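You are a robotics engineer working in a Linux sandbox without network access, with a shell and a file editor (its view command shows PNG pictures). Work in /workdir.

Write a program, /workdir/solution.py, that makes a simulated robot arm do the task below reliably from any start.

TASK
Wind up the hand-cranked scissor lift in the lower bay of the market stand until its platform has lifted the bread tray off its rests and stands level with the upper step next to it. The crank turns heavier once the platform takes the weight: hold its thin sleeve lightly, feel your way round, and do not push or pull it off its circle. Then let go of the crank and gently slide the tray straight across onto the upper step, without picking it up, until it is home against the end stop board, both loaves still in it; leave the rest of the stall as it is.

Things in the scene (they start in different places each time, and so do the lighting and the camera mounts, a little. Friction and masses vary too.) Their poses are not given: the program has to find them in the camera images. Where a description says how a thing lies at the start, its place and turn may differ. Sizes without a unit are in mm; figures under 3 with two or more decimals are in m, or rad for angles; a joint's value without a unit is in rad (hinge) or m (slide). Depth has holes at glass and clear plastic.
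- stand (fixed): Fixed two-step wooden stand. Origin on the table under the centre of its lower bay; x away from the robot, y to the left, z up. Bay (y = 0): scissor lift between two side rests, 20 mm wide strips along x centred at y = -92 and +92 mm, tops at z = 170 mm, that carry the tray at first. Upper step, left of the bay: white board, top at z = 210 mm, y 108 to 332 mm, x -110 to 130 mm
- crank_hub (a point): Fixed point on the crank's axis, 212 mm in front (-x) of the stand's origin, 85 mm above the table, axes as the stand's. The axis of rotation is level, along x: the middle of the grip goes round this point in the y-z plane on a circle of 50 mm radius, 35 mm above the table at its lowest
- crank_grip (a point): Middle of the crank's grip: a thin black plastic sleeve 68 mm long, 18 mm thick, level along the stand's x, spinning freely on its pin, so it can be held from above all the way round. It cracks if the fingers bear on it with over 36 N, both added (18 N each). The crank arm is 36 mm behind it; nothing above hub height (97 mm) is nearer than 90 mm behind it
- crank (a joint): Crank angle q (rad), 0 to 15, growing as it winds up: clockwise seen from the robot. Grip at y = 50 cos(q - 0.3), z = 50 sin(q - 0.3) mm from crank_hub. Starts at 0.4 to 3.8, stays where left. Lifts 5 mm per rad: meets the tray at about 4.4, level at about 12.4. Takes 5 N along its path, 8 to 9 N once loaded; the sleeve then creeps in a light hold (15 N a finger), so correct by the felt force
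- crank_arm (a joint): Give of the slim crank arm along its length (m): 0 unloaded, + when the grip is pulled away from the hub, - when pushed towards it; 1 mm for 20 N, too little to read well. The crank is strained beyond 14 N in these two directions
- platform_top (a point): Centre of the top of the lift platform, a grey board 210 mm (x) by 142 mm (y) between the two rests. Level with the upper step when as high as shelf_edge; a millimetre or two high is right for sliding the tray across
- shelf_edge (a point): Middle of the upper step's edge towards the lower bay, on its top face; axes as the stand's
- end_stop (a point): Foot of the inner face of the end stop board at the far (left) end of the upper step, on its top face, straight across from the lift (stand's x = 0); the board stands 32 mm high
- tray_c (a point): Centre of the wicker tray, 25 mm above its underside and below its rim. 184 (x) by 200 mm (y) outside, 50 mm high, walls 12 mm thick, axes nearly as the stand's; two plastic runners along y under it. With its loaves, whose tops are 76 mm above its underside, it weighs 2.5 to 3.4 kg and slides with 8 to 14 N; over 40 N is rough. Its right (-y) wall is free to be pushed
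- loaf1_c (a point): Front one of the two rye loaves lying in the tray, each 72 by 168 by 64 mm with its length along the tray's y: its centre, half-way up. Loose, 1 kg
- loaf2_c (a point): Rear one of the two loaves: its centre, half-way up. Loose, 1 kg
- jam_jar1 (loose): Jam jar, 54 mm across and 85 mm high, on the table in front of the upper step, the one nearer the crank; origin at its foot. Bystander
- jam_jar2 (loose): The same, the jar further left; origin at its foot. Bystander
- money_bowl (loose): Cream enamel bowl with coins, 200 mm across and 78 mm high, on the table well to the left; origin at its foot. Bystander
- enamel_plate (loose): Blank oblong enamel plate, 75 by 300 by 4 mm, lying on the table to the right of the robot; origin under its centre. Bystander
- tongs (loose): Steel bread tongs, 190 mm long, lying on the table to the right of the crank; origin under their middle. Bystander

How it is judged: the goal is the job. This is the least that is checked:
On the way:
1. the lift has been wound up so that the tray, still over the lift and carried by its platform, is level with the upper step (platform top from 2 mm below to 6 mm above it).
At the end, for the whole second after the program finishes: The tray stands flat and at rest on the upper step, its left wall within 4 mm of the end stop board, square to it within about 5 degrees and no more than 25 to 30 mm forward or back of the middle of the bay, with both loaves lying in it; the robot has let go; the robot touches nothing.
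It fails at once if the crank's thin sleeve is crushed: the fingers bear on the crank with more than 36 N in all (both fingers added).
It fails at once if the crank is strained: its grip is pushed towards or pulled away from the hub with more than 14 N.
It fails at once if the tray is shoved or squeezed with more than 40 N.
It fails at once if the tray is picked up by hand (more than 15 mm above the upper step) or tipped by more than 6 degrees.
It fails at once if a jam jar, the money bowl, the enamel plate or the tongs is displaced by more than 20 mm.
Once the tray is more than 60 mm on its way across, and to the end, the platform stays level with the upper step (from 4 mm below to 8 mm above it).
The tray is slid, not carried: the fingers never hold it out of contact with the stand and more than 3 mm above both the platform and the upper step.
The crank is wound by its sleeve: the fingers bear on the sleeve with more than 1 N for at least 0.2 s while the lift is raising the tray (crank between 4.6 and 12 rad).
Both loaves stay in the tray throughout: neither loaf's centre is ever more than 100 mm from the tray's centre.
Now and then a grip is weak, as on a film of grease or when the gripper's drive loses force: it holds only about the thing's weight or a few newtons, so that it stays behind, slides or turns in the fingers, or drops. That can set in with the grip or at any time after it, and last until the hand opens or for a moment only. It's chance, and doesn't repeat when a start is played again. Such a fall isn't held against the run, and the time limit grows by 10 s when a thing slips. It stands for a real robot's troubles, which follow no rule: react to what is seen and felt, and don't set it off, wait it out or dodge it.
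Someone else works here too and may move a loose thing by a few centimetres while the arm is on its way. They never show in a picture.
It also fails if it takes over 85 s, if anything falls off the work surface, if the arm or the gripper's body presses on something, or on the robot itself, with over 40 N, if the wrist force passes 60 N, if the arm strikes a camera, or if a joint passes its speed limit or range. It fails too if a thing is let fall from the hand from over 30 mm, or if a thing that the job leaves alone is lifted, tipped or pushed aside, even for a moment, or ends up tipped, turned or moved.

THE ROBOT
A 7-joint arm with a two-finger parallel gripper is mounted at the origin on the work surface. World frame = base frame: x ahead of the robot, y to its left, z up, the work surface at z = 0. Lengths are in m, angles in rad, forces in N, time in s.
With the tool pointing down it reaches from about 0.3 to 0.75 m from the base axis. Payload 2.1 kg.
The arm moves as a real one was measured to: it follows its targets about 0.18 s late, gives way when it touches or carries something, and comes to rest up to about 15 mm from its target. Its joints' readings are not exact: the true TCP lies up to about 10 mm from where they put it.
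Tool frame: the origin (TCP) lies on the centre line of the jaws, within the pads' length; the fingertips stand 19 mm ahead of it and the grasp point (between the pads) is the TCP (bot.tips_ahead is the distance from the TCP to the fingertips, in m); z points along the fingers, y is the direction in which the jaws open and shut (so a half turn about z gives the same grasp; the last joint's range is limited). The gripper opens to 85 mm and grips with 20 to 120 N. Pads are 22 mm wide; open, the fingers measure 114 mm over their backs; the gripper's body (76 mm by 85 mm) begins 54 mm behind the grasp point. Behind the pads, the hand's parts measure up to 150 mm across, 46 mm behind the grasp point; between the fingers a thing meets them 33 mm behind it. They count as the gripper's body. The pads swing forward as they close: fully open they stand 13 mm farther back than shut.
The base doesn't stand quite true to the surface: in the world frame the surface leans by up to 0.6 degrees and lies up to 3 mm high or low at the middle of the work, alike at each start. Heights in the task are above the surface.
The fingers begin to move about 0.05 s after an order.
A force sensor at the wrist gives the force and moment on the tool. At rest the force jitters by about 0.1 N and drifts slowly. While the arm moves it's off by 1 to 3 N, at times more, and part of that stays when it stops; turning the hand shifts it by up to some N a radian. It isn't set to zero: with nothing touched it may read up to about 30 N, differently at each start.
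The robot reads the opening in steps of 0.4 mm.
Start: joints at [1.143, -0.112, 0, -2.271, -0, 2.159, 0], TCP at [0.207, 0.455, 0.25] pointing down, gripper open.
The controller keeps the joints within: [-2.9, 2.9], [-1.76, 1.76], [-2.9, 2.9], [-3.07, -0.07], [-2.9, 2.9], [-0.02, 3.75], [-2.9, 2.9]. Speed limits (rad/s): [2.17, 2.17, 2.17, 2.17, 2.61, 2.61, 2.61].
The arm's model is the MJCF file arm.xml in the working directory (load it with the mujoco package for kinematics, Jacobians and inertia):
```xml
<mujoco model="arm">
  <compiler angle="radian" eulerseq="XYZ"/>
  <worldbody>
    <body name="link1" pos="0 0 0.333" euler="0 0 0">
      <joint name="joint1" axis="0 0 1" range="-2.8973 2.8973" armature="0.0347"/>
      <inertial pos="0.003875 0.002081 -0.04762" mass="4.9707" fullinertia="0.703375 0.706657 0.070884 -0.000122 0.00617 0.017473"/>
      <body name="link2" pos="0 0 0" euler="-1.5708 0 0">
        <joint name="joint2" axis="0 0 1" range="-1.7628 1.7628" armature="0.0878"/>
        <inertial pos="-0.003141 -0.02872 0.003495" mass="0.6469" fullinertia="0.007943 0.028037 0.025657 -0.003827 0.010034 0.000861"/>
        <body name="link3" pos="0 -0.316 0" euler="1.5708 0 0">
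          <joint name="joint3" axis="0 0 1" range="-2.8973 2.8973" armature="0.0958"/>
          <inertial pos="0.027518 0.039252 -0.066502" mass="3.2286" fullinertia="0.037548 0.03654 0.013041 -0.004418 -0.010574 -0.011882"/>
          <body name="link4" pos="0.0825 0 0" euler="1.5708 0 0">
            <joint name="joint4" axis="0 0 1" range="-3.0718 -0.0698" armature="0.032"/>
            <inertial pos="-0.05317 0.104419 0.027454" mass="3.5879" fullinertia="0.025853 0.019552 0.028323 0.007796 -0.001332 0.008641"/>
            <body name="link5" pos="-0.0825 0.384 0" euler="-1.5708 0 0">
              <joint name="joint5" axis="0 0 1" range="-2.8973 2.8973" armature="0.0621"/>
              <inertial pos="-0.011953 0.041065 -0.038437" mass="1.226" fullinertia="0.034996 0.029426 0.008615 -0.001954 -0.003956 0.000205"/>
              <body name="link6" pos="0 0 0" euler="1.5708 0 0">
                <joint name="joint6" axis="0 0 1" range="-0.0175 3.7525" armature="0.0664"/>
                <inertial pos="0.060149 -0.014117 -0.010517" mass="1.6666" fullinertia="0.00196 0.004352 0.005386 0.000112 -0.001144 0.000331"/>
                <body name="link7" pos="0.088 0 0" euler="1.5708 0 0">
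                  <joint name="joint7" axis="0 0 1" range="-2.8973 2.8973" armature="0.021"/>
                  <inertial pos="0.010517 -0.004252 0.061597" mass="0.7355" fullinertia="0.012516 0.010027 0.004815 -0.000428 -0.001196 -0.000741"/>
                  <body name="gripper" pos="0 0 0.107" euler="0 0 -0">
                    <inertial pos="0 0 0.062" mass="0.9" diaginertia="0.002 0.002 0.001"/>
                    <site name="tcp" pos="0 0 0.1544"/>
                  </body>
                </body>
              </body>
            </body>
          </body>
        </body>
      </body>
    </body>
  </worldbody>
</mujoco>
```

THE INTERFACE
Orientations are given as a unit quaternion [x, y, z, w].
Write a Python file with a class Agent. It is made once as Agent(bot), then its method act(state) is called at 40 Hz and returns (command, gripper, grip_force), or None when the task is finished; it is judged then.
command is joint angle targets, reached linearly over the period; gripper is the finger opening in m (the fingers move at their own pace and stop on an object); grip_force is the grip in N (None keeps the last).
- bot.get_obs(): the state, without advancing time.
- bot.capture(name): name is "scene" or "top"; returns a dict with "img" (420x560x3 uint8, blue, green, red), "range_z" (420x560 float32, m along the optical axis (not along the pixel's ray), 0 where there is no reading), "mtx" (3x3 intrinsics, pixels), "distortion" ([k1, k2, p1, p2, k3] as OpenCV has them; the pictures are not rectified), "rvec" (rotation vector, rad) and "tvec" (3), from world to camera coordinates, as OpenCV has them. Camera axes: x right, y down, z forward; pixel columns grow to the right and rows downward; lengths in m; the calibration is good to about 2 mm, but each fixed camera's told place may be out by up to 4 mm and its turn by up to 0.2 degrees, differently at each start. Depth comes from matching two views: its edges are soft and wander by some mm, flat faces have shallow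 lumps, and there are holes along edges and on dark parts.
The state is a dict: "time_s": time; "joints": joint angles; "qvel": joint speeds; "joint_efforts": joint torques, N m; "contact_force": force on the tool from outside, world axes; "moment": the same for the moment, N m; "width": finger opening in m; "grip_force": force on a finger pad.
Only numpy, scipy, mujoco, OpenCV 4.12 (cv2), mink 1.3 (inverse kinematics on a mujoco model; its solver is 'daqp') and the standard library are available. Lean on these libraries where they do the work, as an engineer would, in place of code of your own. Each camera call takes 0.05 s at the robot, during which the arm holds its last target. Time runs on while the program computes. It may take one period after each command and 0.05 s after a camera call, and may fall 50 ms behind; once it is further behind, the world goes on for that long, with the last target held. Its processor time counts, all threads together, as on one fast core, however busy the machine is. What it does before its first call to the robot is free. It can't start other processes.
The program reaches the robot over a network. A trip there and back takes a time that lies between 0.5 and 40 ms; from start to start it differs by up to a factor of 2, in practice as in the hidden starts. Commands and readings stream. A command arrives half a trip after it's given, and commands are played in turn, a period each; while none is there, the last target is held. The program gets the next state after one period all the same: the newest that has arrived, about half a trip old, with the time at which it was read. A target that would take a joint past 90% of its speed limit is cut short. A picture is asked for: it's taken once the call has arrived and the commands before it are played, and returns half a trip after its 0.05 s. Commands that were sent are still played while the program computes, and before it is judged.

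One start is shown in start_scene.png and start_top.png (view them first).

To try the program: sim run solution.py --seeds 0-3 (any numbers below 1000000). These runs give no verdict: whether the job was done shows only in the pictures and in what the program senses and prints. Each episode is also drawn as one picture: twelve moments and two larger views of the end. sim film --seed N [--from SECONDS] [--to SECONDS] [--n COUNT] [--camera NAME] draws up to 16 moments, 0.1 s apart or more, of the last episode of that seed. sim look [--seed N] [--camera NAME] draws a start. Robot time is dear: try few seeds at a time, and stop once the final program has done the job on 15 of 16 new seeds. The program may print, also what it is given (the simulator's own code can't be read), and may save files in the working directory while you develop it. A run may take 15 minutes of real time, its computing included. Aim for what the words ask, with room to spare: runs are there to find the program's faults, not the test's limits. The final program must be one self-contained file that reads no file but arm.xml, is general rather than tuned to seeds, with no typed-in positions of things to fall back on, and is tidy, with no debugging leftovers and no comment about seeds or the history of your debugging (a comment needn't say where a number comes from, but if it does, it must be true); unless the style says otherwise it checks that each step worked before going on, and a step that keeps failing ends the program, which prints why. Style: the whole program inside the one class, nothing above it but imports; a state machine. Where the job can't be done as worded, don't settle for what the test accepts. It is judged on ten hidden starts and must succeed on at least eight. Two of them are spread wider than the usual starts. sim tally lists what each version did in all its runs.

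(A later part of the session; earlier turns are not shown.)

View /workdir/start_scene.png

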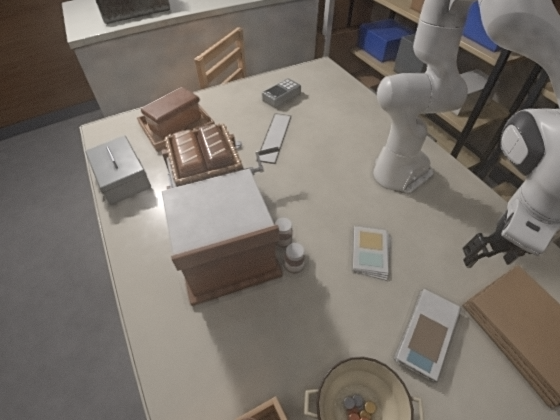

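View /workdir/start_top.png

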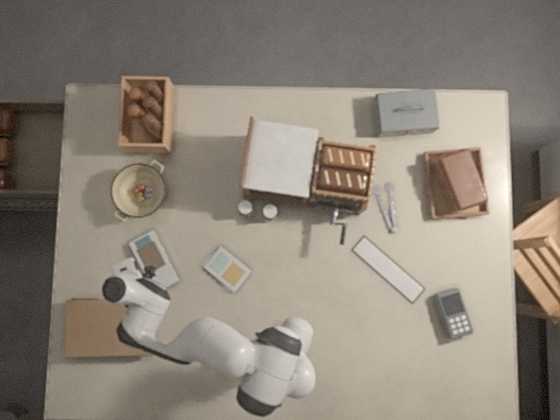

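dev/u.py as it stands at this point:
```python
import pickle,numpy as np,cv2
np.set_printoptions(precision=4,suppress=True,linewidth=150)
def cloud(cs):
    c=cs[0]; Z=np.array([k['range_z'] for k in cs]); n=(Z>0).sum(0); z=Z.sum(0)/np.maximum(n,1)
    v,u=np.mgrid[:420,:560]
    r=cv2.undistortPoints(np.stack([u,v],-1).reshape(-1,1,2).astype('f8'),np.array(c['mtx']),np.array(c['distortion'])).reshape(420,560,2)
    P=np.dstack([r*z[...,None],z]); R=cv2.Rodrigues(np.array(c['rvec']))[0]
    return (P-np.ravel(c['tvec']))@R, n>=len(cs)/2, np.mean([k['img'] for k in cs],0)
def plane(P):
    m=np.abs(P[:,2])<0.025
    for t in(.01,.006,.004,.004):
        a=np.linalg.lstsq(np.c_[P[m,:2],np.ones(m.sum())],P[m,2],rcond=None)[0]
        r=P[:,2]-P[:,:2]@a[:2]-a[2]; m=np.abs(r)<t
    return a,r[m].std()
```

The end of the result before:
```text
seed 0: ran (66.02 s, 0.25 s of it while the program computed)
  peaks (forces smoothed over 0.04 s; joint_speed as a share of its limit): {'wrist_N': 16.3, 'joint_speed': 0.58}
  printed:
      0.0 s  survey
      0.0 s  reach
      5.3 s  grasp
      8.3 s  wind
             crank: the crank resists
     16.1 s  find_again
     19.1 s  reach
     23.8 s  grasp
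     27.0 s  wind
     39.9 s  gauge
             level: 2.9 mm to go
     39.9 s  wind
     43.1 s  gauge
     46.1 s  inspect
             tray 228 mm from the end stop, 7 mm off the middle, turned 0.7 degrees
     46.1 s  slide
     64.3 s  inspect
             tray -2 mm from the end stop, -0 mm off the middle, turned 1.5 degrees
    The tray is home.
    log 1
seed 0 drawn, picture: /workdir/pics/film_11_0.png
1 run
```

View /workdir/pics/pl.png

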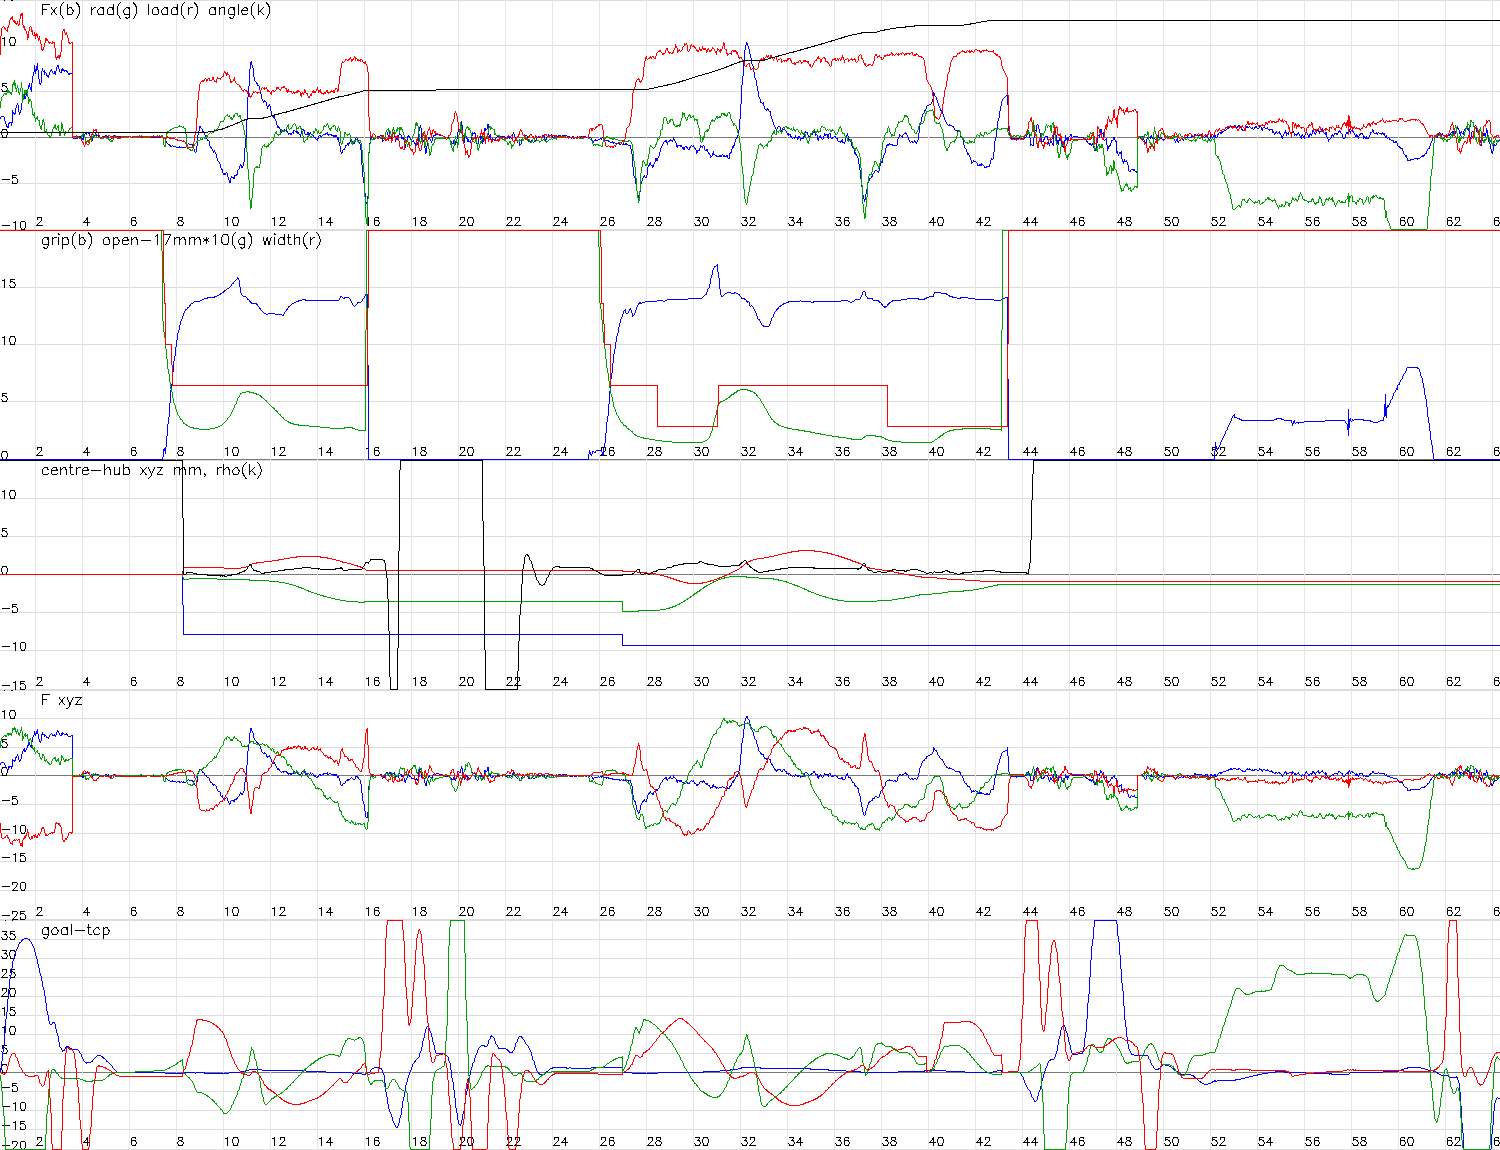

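```bash
cd /workdir; cat > dev/a3.py <<'E'
from u import *
import mujoco,sys
L=pickle.load(open('logs/%03d.pkl'%int(sys.argv[1]),'rb'))[0][1:-1]
m=mujoco.MjModel.from_xml_path('arm.xml'); d=mujoco.MjData(m)
def fk(q):
    d.qpos[:]=q; d.qvel[:]=0; mujoco.mj_forward(m,d); J=np.zeros((6,7)); mujoco.mj_jacSite(m,d,J[:3],J[3:],0); return d.site_xpos[0].copy(),J,d.qfrc_bias.copy()
g=lambda k:np.array([l[k] for l in L]); t=g('time_s');q=g('joints');v=g('qvel');tau=g('joint_efforts');F=g('contact_force');M=g('moment');c=np.array([l['cmd'][0] for l in L]); S=g('state')
G=np.array([fk(x)[2] for x in q]);J=np.array([fk(x)[1] for x in q])
i0=np.where(S=='grasp')[0][10]; W=np.c_[F-F[i0-5:i0+5].mean(0),M-M[i0-5:i0+5].mean(0)]
fr=tau-G+np.einsum('nij,ni->nj',J,W*[1,1,1,0,0,0])
w=S=='wind'
for j in range(7):
    s=w&(abs(v[:,j])>.012); A=np.c_[np.sign(v[s,j]),v[s,j],np.ones(s.sum())]; x=np.linalg.lstsq(A,fr[s,j],rcond=None)[0]; print(j,x,np.std(A@x-fr[s,j]),abs(v[w,j]).max())
I=np.where((S=='wind')|(S=='slide'))[0]
for lag in (2,3,4,5):
    e=c[I-lag]-q[I]; rows=[]
    for i,k in enumerate(I):
        Jp,Jr=J[k][:3],J[k][3:]
        rows.append(np.c_[np.diag(e[i]),Jp.T@Jp@e[i],Jr.T@Jr@e[i],-np.diag(v[k]),-Jp.T@Jp@v[k],-Jr.T@Jr@v[k],np.eye(7)])
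    A=np.vstack(rows); b=(tau-G)[I].ravel(); x=np.linalg.lstsq(A,b,rcond=None)[0]; print(lag,x.round(1),np.std(A@x-b).round(3))
np.set_printoptions(precision=2)
if len(sys.argv)>2:
  for i in np.where((t>float(sys.argv[2]))&(t<float(sys.argv[3])))[0][::3]: print('%.2f %.2f g%.1f o%.2f'%(t[i],L[i]['angle'],L[i]['grip_force'],L[i]['cmd'][1]*1e3),L[i]['F'],W[i,3:],v[i]*10,fr[i])
E
python dev/a3.py 1 29.8 33.4
```

View /workdir/pics/film_11_0.png

```text
0 [ 0.842  -0.9949 -0.5079] 0.17868418388556945 0.13407562381020074
1 [ 1.214  -0.8603 -0.7682] 0.166797406845043 0.15634463771795856
2 [ 0.8396 -3.5643 -0.1986] 0.17449058699646774 0.04548473892939203
3 [ 1.1229 -1.9757  0.3956] 0.2217499891104322 0.05883021137971415
4 [ 0.9517 -0.0081 -0.0032] 0.10113743038068049 0.8009722273561586
5 [0.5789 0.4792 0.1585] 0.08929131981770047 0.14303322923860062
6 [ 0.3943 -0.0897  0.0278] 0.07521837171072758 0.7001079034409602
2 [ 57.2  36.8  85.4  16.3  26.4  27.7   9.8 275.    3.8   9.9   6.3  11.4   4.7   2.4   3.4   1.3  34.3   0.7  -0.2  -0.   -0.5  -0.1  -0.    0.
   0. ] 0.297
3 [ 57.9  37.7  84.4  18.2  27.6  29.1  10.2 278.6   3.9   8.5   5.9  10.1   4.7   2.1   3.1   1.2  28.8   0.6  -0.2  -0.   -0.5  -0.1  -0.    0.
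   0. ] 0.27
4 [ 58.5  38.3  83.8  19.2  28.1  30.1  10.5 280.1   4.2   7.    5.4   9.3   4.4   1.6   2.7   1.   22.6   0.5  -0.2   0.   -0.5  -0.1  -0.    0.
   0. ] 0.272
5 [ 59.   38.7  83.5  19.5  27.8  30.6  10.6 280.2   4.7   5.5   4.7   8.5   3.9   0.9   2.1   0.8  16.1   0.5  -0.2   0.   -0.5  -0.1  -0.    0.
   0. ] 0.301
29.81 6.39 g14.0 o17.14 [-1.29  0.57 -9.74] [ 0.11  0.73 -0.14] [ 0.24 -1.52  0.06 -0.12 -0.02 -1.35  0.18] [ 0.75 -1.87  1.   -0.68 -0.84 -0.5   0.36]
29.88 6.45 g14.0 o17.14 [ -0.98   0.85 -10.08] [ 0.29  0.73 -0.08] [ 0.15 -1.49  0.03 -0.1  -0.   -1.36  0.12] [ 0.49 -1.82  0.74 -0.58 -0.73 -0.45  0.37]
29.96 6.51 g14.0 o17.14 [ -1.     1.56 -10.11] [ 0.4   0.74 -0.09] [ 0.13 -1.51  0.01 -0.08 -0.02 -1.35  0.07] [ 0.66 -1.86  0.91 -0.54 -0.66 -0.44  0.36]
30.03 6.57 g14.0 o17.14 [ -1.14   1.79 -10.  ] [ 0.63  0.75 -0.04] [ 0.1  -1.54  0.02 -0.11 -0.01 -1.38  0.02] [ 0.31 -1.85  0.57 -0.63 -0.52 -0.48  0.35]
30.11 6.62 g14.0 o17.14 [-1.54  2.22 -9.56] [ 0.74  0.72 -0.03] [-0.01 -1.54 -0.01 -0.09 -0.   -1.43 -0.02] [ 0.37 -1.9   0.57 -0.73 -0.42 -0.51  0.32]
30.18 6.68 g14.1 o17.14 [-1.44  2.61 -9.12] [0.82 0.75 0.  ] [ 0.   -1.53 -0.02 -0.08 -0.02 -1.43 -0.01] [ 0.01 -2.2   0.25 -0.23 -0.27 -0.32  0.3 ]
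30.26 6.74 g14.0 o17.15 [-1.31  2.11 -9.57] [ 0.49  0.74 -0.06] [-0.01 -1.52  0.01 -0.08 -0.   -1.39 -0.01] [-0.58 -1.8  -0.31 -0.58 -0.09 -0.46  0.27]
30.33 6.80 g14.1 o17.15 [-1.04  1.5  -9.38] [ 0.47  0.7  -0.06] [-0.05 -1.49 -0.15 -0.08  0.02 -1.38 -0.02] [-1.15 -1.86 -0.75 -0.53  0.04 -0.45  0.18]
30.41 6.86 g14.2 o17.15 [-0.84  2.7  -9.3 ] [0.84 0.67 0.07] [-0.14 -1.42 -0.09 -0.06  0.02 -1.34  0.01] [-1.2  -1.99 -0.82 -0.2   0.16 -0.3   0.14]
30.48 6.92 g14.3 o17.15 [-1.24  3.58 -8.88] [1.13 0.63 0.18] [-0.18 -1.38 -0.08 -0.05  0.01 -1.24  0.01] [-1.06 -1.92 -0.68 -0.5   0.25 -0.43  0.06]
30.56 6.97 g14.5 o17.16 [-1.47  4.19 -8.34] [1.31 0.6  0.28] [-0.26 -1.31 -0.07 -0.07 -0.01 -1.23 -0.01] [-1.4  -1.92 -1.   -0.52  0.37 -0.45 -0.03]
30.63 7.03 g14.8 o17.18 [-1.76  4.83 -8.41] [1.48 0.59 0.37] [-0.29 -1.3  -0.05 -0.03 -0.   -1.19 -0.01] [-1.42 -1.56 -1.04 -0.99  0.46 -0.65 -0.12]
30.71 7.08 g15.4 o17.21 [-1.99  5.71 -7.61] [1.64 0.57 0.47] [-0.39 -1.31 -0.08 -0.03  0.01 -1.18  0.01] [-1.25 -1.81 -0.87 -0.75  0.55 -0.56 -0.22]
30.78 7.14 g16.2 o17.25 [-1.99  6.79 -7.28] [1.77 0.53 0.54] [-0.43 -1.23 -0.04 -0.06  0.01 -1.11 -0.1 ] [-1.08 -1.8  -0.75 -0.63  0.65 -0.51 -0.32]
30.86 7.20 g16.6 o17.31 [-1.83  7.14 -6.84] [1.89 0.49 0.6 ] [-0.46 -1.23 -0.11 -0.02 -0.01 -1.13 -0.47] [-1.31 -1.84 -0.93 -0.65  0.83 -0.53 -0.28]
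30.93 7.26 g16.9 o17.37 [-1.94  7.35 -6.08] [2.05 0.49 0.64] [-0.54 -1.25 -0.12 -0.01  0.01 -1.07 -0.67] [-1.48 -2.01 -1.1  -0.41  1.   -0.42 -0.25]
31.01 7.32 g17.0 o17.44 [-2.06  8.16 -5.51] [2.19 0.46 0.67] [-0.58 -1.21 -0.1  -0.06  0.17 -1.08 -0.8 ] [-1.29 -1.81 -0.93 -0.55  1.08 -0.48 -0.26]
31.08 7.39 g15.6 o17.48 [-2.03  8.4  -4.95] [2.31 0.42 0.7 ] [-0.65 -1.17 -0.11 -0.02  0.39 -1.02 -1.03] [-1.43 -1.98 -1.06 -0.3   1.05 -0.38 -0.26]
31.16 7.46 g14.4 o17.50 [-2.07  8.84 -4.38] [2.36 0.39 0.71] [-0.71 -1.12 -0.14 -0.06  0.42 -0.99 -1.16] [-1.28 -1.78 -0.92 -0.52  1.04 -0.46 -0.25]
31.23 7.53 g14.2 o17.51 [-1.85  9.5  -3.64] [2.45 0.34 0.73] [-0.78 -1.03 -0.17 -0.06  0.47 -0.9  -1.26] [-1.13 -1.85 -0.8  -0.24  1.04 -0.34 -0.25]
31.31 7.60 g14.3 o17.51 [-1.94 10.   -3.4 ] [2.48 0.3  0.74] [-0.84 -1.   -0.21 -0.02  0.48 -0.83 -1.32] [-1.16 -1.68 -0.83 -0.45  1.06 -0.42 -0.24]
31.38 7.67 g14.4 o17.52 [-2.12  9.58 -2.47] [2.48 0.25 0.77] [-0.9  -0.89 -0.17 -0.05  0.46 -0.75 -1.38] [-1.37 -1.66 -1.01 -0.58  1.05 -0.49 -0.22]
31.46 7.74 g14.5 o17.53 [-2.23  9.44 -1.21] [2.5 0.2 0.8] [-0.95 -0.77 -0.18 -0.    0.42 -0.67 -1.43] [-1.3  -1.93 -0.96 -0.44  1.07 -0.46 -0.21]
31.53 7.82 g14.5 o17.54 [-1.79  9.61 -0.39] [2.46 0.12 0.81] [-1.05 -0.66 -0.2  -0.03  0.44 -0.58 -1.44] [-1.31 -2.14 -0.96  0.1   1.07 -0.22 -0.19]
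31.61 7.90 g14.5 o17.56 [-1.61  9.3  -0.39] [2.41 0.03 0.79] [-1.04 -0.51 -0.19  0.03  0.43 -0.48 -1.49] [-1.43 -1.89 -1.07 -0.27  1.07 -0.37 -0.2 ]
31.68 7.97 g14.5 o17.57 [-0.89  9.6  -0.24] [ 2.35 -0.1   0.8 ] [-1.07 -0.36 -0.19  0.    0.44 -0.33 -1.51] [-1.21 -1.75 -0.87 -0.23  1.07 -0.34 -0.18]
31.76 8.05 g14.5 o17.58 [-0.8   9.58  0.52] [ 2.3  -0.21  0.81] [-1.08 -0.24 -0.19  0.01  0.45 -0.17 -1.5 ] [-1.11 -1.89 -0.79 -0.22  1.08 -0.41 -0.18]
31.83 8.12 g14.5 o17.59 [-0.01  9.4   0.69] [ 2.24 -0.34  0.79] [-1.02 -0.09 -0.12 -0.01  0.45 -0.03 -1.47] [-1.06 -1.82 -0.75 -0.1   1.09 -0.38 -0.16]
31.91 8.19 g14.4 o17.60 [0.54 8.83 0.67] [ 2.17 -0.58  0.78] [-1.   -0.   -0.1   0.02  0.48  0.01 -1.45] [-1.4  -1.77 -1.04  0.13  1.08 -0.27 -0.16]
31.98 8.25 g14.2 o17.60 [2.38 8.72 0.11] [ 2.07 -1.14  0.76] [-0.95  0.02 -0.05  0.01  0.52  0.04 -1.37] [-1.23 -1.59 -0.89  0.71  1.08  0.03 -0.18]
32.06 8.31 g14.1 o17.61 [ 5.13  8.98 -1.24] [ 2.02 -1.78  0.77] [-0.77 -0.    0.01  0.    0.57  0.04 -1.31] [-1.   -1.05 -0.69  1.18  1.06  0.33 -0.19]
32.13 8.35 g14.0 o17.61 [ 7.73  9.06 -3.55] [ 2.04 -2.26  0.75] [-0.52  0.01  0.   -0.02  0.6   0.07 -1.13] [-1.09 -0.06 -0.62  1.11  1.02  0.47 -0.22]
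32.21 8.37 g13.9 o17.61 [ 9.81  9.09 -5.18] [ 2.03 -2.65  0.73] [-0.2   0.05  0.01 -0.    0.55  0.03 -0.79] [-0.93  0.56 -0.33  1.36  0.93  0.7  -0.22]
32.28 8.37 g13.7 o17.60 [10.29  9.27 -5.09] [ 2.03 -2.65  0.74] [ 0.    0.11 -0.01  0.01  0.03  0.08 -0.07] [-0.42  0.43  0.16  1.62  0.96  0.75 -0.22]
32.36 8.37 g13.7 o17.60 [ 9.6   9.08 -3.91] [ 1.95 -2.5   0.7 ] [-0.02  0.02  0.05 -0.   -0.01  0.01 -0.01] [ 0.16  0.31  0.58  1.73  0.81  0.73 -0.19]
32.43 8.37 g13.4 o17.59 [ 8.84  8.28 -3.21] [ 1.74 -2.3   0.64] [-0.01  0.04  0.04  0.   -0.01  0.02  0.  ] [-0.19  0.47  0.41  1.7   0.86  0.72 -0.25]
32.51 8.37 g13.3 o17.59 [ 7.92  8.2  -2.41] [ 1.74 -2.07  0.64] [-0.    0.09  0.    0.06  0.03 -0.03 -0.11] [-0.24  0.45  0.5   1.67  0.96  0.7  -0.28]
32.58 8.37 g13.0 o17.58 [ 6.96  8.05 -1.44] [ 1.76 -1.89  0.63] [ 0.    0.06  0.01  0.04  0.2   0.02 -0.31] [-0.47  0.35  0.46  1.76  1.02  0.71 -0.28]
32.66 8.37 g12.7 o17.56 [ 6.17  7.72 -0.62] [ 1.76 -1.7   0.6 ] [-0.   -0.   -0.02  0.03  0.44 -0.   -0.57] [-0.87  0.34  0.29  1.82  1.    0.74 -0.3 ]
32.73 8.37 g12.3 o17.55 [5.21 7.68 0.18] [ 1.75 -1.49  0.57] [ 0.02  0.07 -0.01  0.03  0.57  0.   -0.76] [-1.27  0.31  0.14  1.82  0.98  0.73 -0.31]
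32.81 8.38 g12.2 o17.53 [4.32 8.2  1.08] [ 1.97 -1.38  0.62] [-0.07  0.05 -0.02  0.01  0.69 -0.01 -0.9 ] [-1.31  0.29  0.27  1.8   0.97  0.71 -0.33]
32.88 8.39 g11.8 o17.50 [3.85 8.48 1.24] [ 2.02 -1.3   0.62] [-0.27  0.1  -0.01  0.04  0.72  0.01 -1.05] [-1.55  0.43  0.18  1.84  0.98  0.81 -0.34]
32.96 8.41 g11.6 o17.48 [3.76 8.55 1.08] [ 2.05 -1.25  0.6 ] [-0.62  0.27 -0.    0.07  0.74  0.11 -1.37] [-1.48  0.68  0.25  1.72  0.97  0.82 -0.36]
33.03 8.46 g11.6 o17.45 [3.12 8.55 1.63] [ 2.   -1.16  0.59] [-0.81  0.42 -0.05  0.06  0.69  0.32 -1.46] [-1.3   0.59  0.34  1.61  0.94  0.74 -0.36]
33.11 8.52 g11.6 o17.42 [3.   8.62 2.45] [ 1.94 -1.06  0.56] [-0.87  0.5  -0.    0.06  0.63  0.41 -1.45] [-1.02  0.36  0.55  1.93  0.93  0.86 -0.36]
33.18 8.58 g11.6 o17.40 [3.1  8.36 3.24] [ 1.85 -1.02  0.55] [-0.85  0.61 -0.01  0.07  0.6   0.5  -1.39] [-0.99  0.03  0.56  2.35  0.93  1.03 -0.35]
33.26 8.63 g11.8 o17.37 [2.81 7.93 3.7 ] [ 1.79 -0.94  0.54] [-0.75  0.66 -0.04  0.04  0.6   0.56 -1.34] [-0.97  0.28  0.58  2.12  0.93  0.96 -0.35]
33.33 8.69 g12.2 o17.35 [2.02 7.5  4.46] [ 1.7  -0.86  0.52] [-0.71  0.66  0.01  0.07  0.59  0.6  -1.33] [-1.16  0.26  0.43  1.96  0.94  0.88 -0.35]
```

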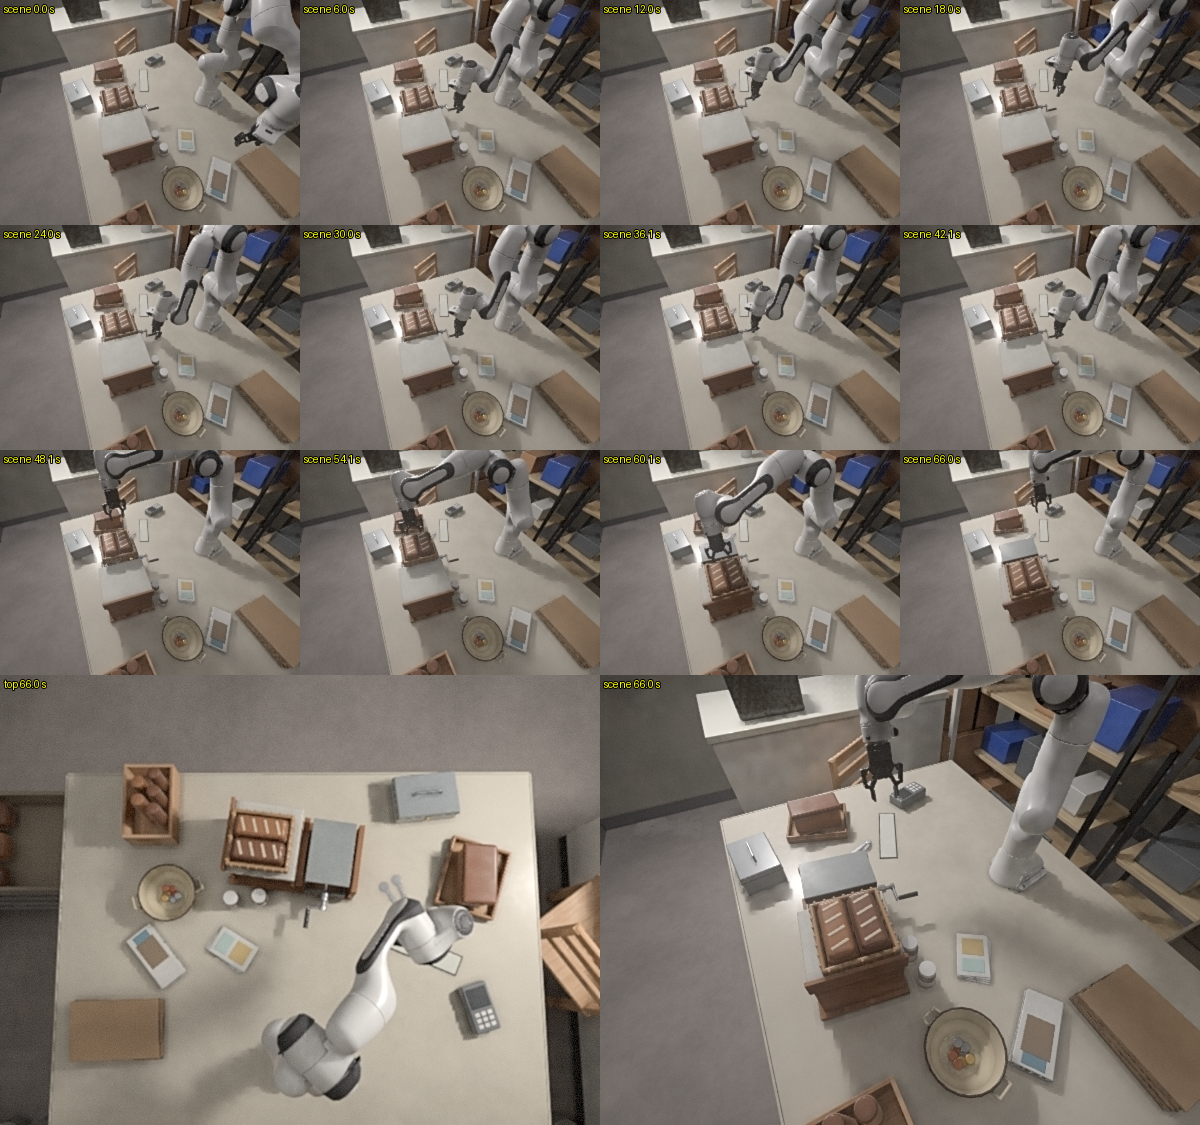

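```bash
cd /workdir; cat >> dev/a3.py <<'E'
print('flange')
def jf(x,off):
    fk(x); J=np.zeros((6,7)); mujoco.mj_jac(m,d,J[:3],J[3:],d.site_xpos[0]-off*d.site_xmat[0].reshape(3,3)[:,2],m.body('gripper').id); return J
I=np.arange(10,len(t))
for off in (.1,.1544,.2):
  JF=np.array([jf(x,off) for x in q])
  for lag in (3,4):
    e=c[I-lag]-q[I]; rows=[]
    for i,k in enumerate(I):
        Jp,Jr=JF[k][:3],JF[k][3:]
        rows.append(np.c_[np.diag(e[i]),Jp.T@Jp@e[i],Jr.T@Jr@e[i],-np.diag(v[k]),-Jp.T@Jp@v[k],-Jr.T@Jr@v[k],np.eye(7)])
    ok=np.repeat((S[I]=='wind')|(S[I]=='slide')|(S[I]=='grasp'),7)
    A=np.vstack(rows)[ok]; b=(tau-G)[I].ravel()[ok]; x=np.linalg.lstsq(A,b,rcond=None)[0]; print(off,lag,x.round(1),np.std(A@x-b).round(3))
E
python dev/a3.py 1 | sed -n '/flange/,$p'
```

```text
flange
0.1 3 [ 44.7  33.6  61.7  19.9  31.9  25.4  10.1 346.   10.5   6.4   6.2   7.2   4.9   3.    2.6   1.2  36.8   1.6  -0.2   0.1  -0.3  -0.1   0.   -0.
   0. ] 0.146
0.1 4 [ 44.5  34.1  60.   20.9  32.5  26.1  10.3 350.5  10.7   5.1   5.8   6.2   4.6   2.5   2.1   1.1  29.6   1.3  -0.2   0.1  -0.3  -0.1  -0.   -0.
   0. ] 0.133
0.1544 3 [ 38.5  30.   51.8  22.5  34.6  24.    9.8 386.7  14.1   5.4   6.3   7.    5.3   3.6   2.5   1.2  41.5   2.1  -0.2   0.1  -0.2  -0.1   0.   -0.
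   0. ] 0.106
0.1544 4 [ 37.6  30.4  49.1  23.6  35.3  24.8  10.1 394.1  14.3   4.2   6.    5.7   4.9   3.    2.1   1.   33.9   1.8  -0.3   0.2  -0.2  -0.2   0.   -0.
   0. ] 0.059
0.2 3 [ 35.4  27.2  45.6  25.2  37.1  22.4   9.6 417.5  16.8   5.    6.5   8.    5.7   4.2   2.5   1.2  44.8   2.5  -0.2   0.2  -0.1  -0.1   0.   -0.1
   0. ] 0.141
0.2 4 [ 33.8  27.4  42.   26.5  38.   23.1   9.9 428.1  17.    3.7   6.2   6.5   5.3   3.6   2.1   1.1  37.    2.1  -0.2   0.2  -0.1  -0.1   0.   -0.1
   0. ] 0.087
```

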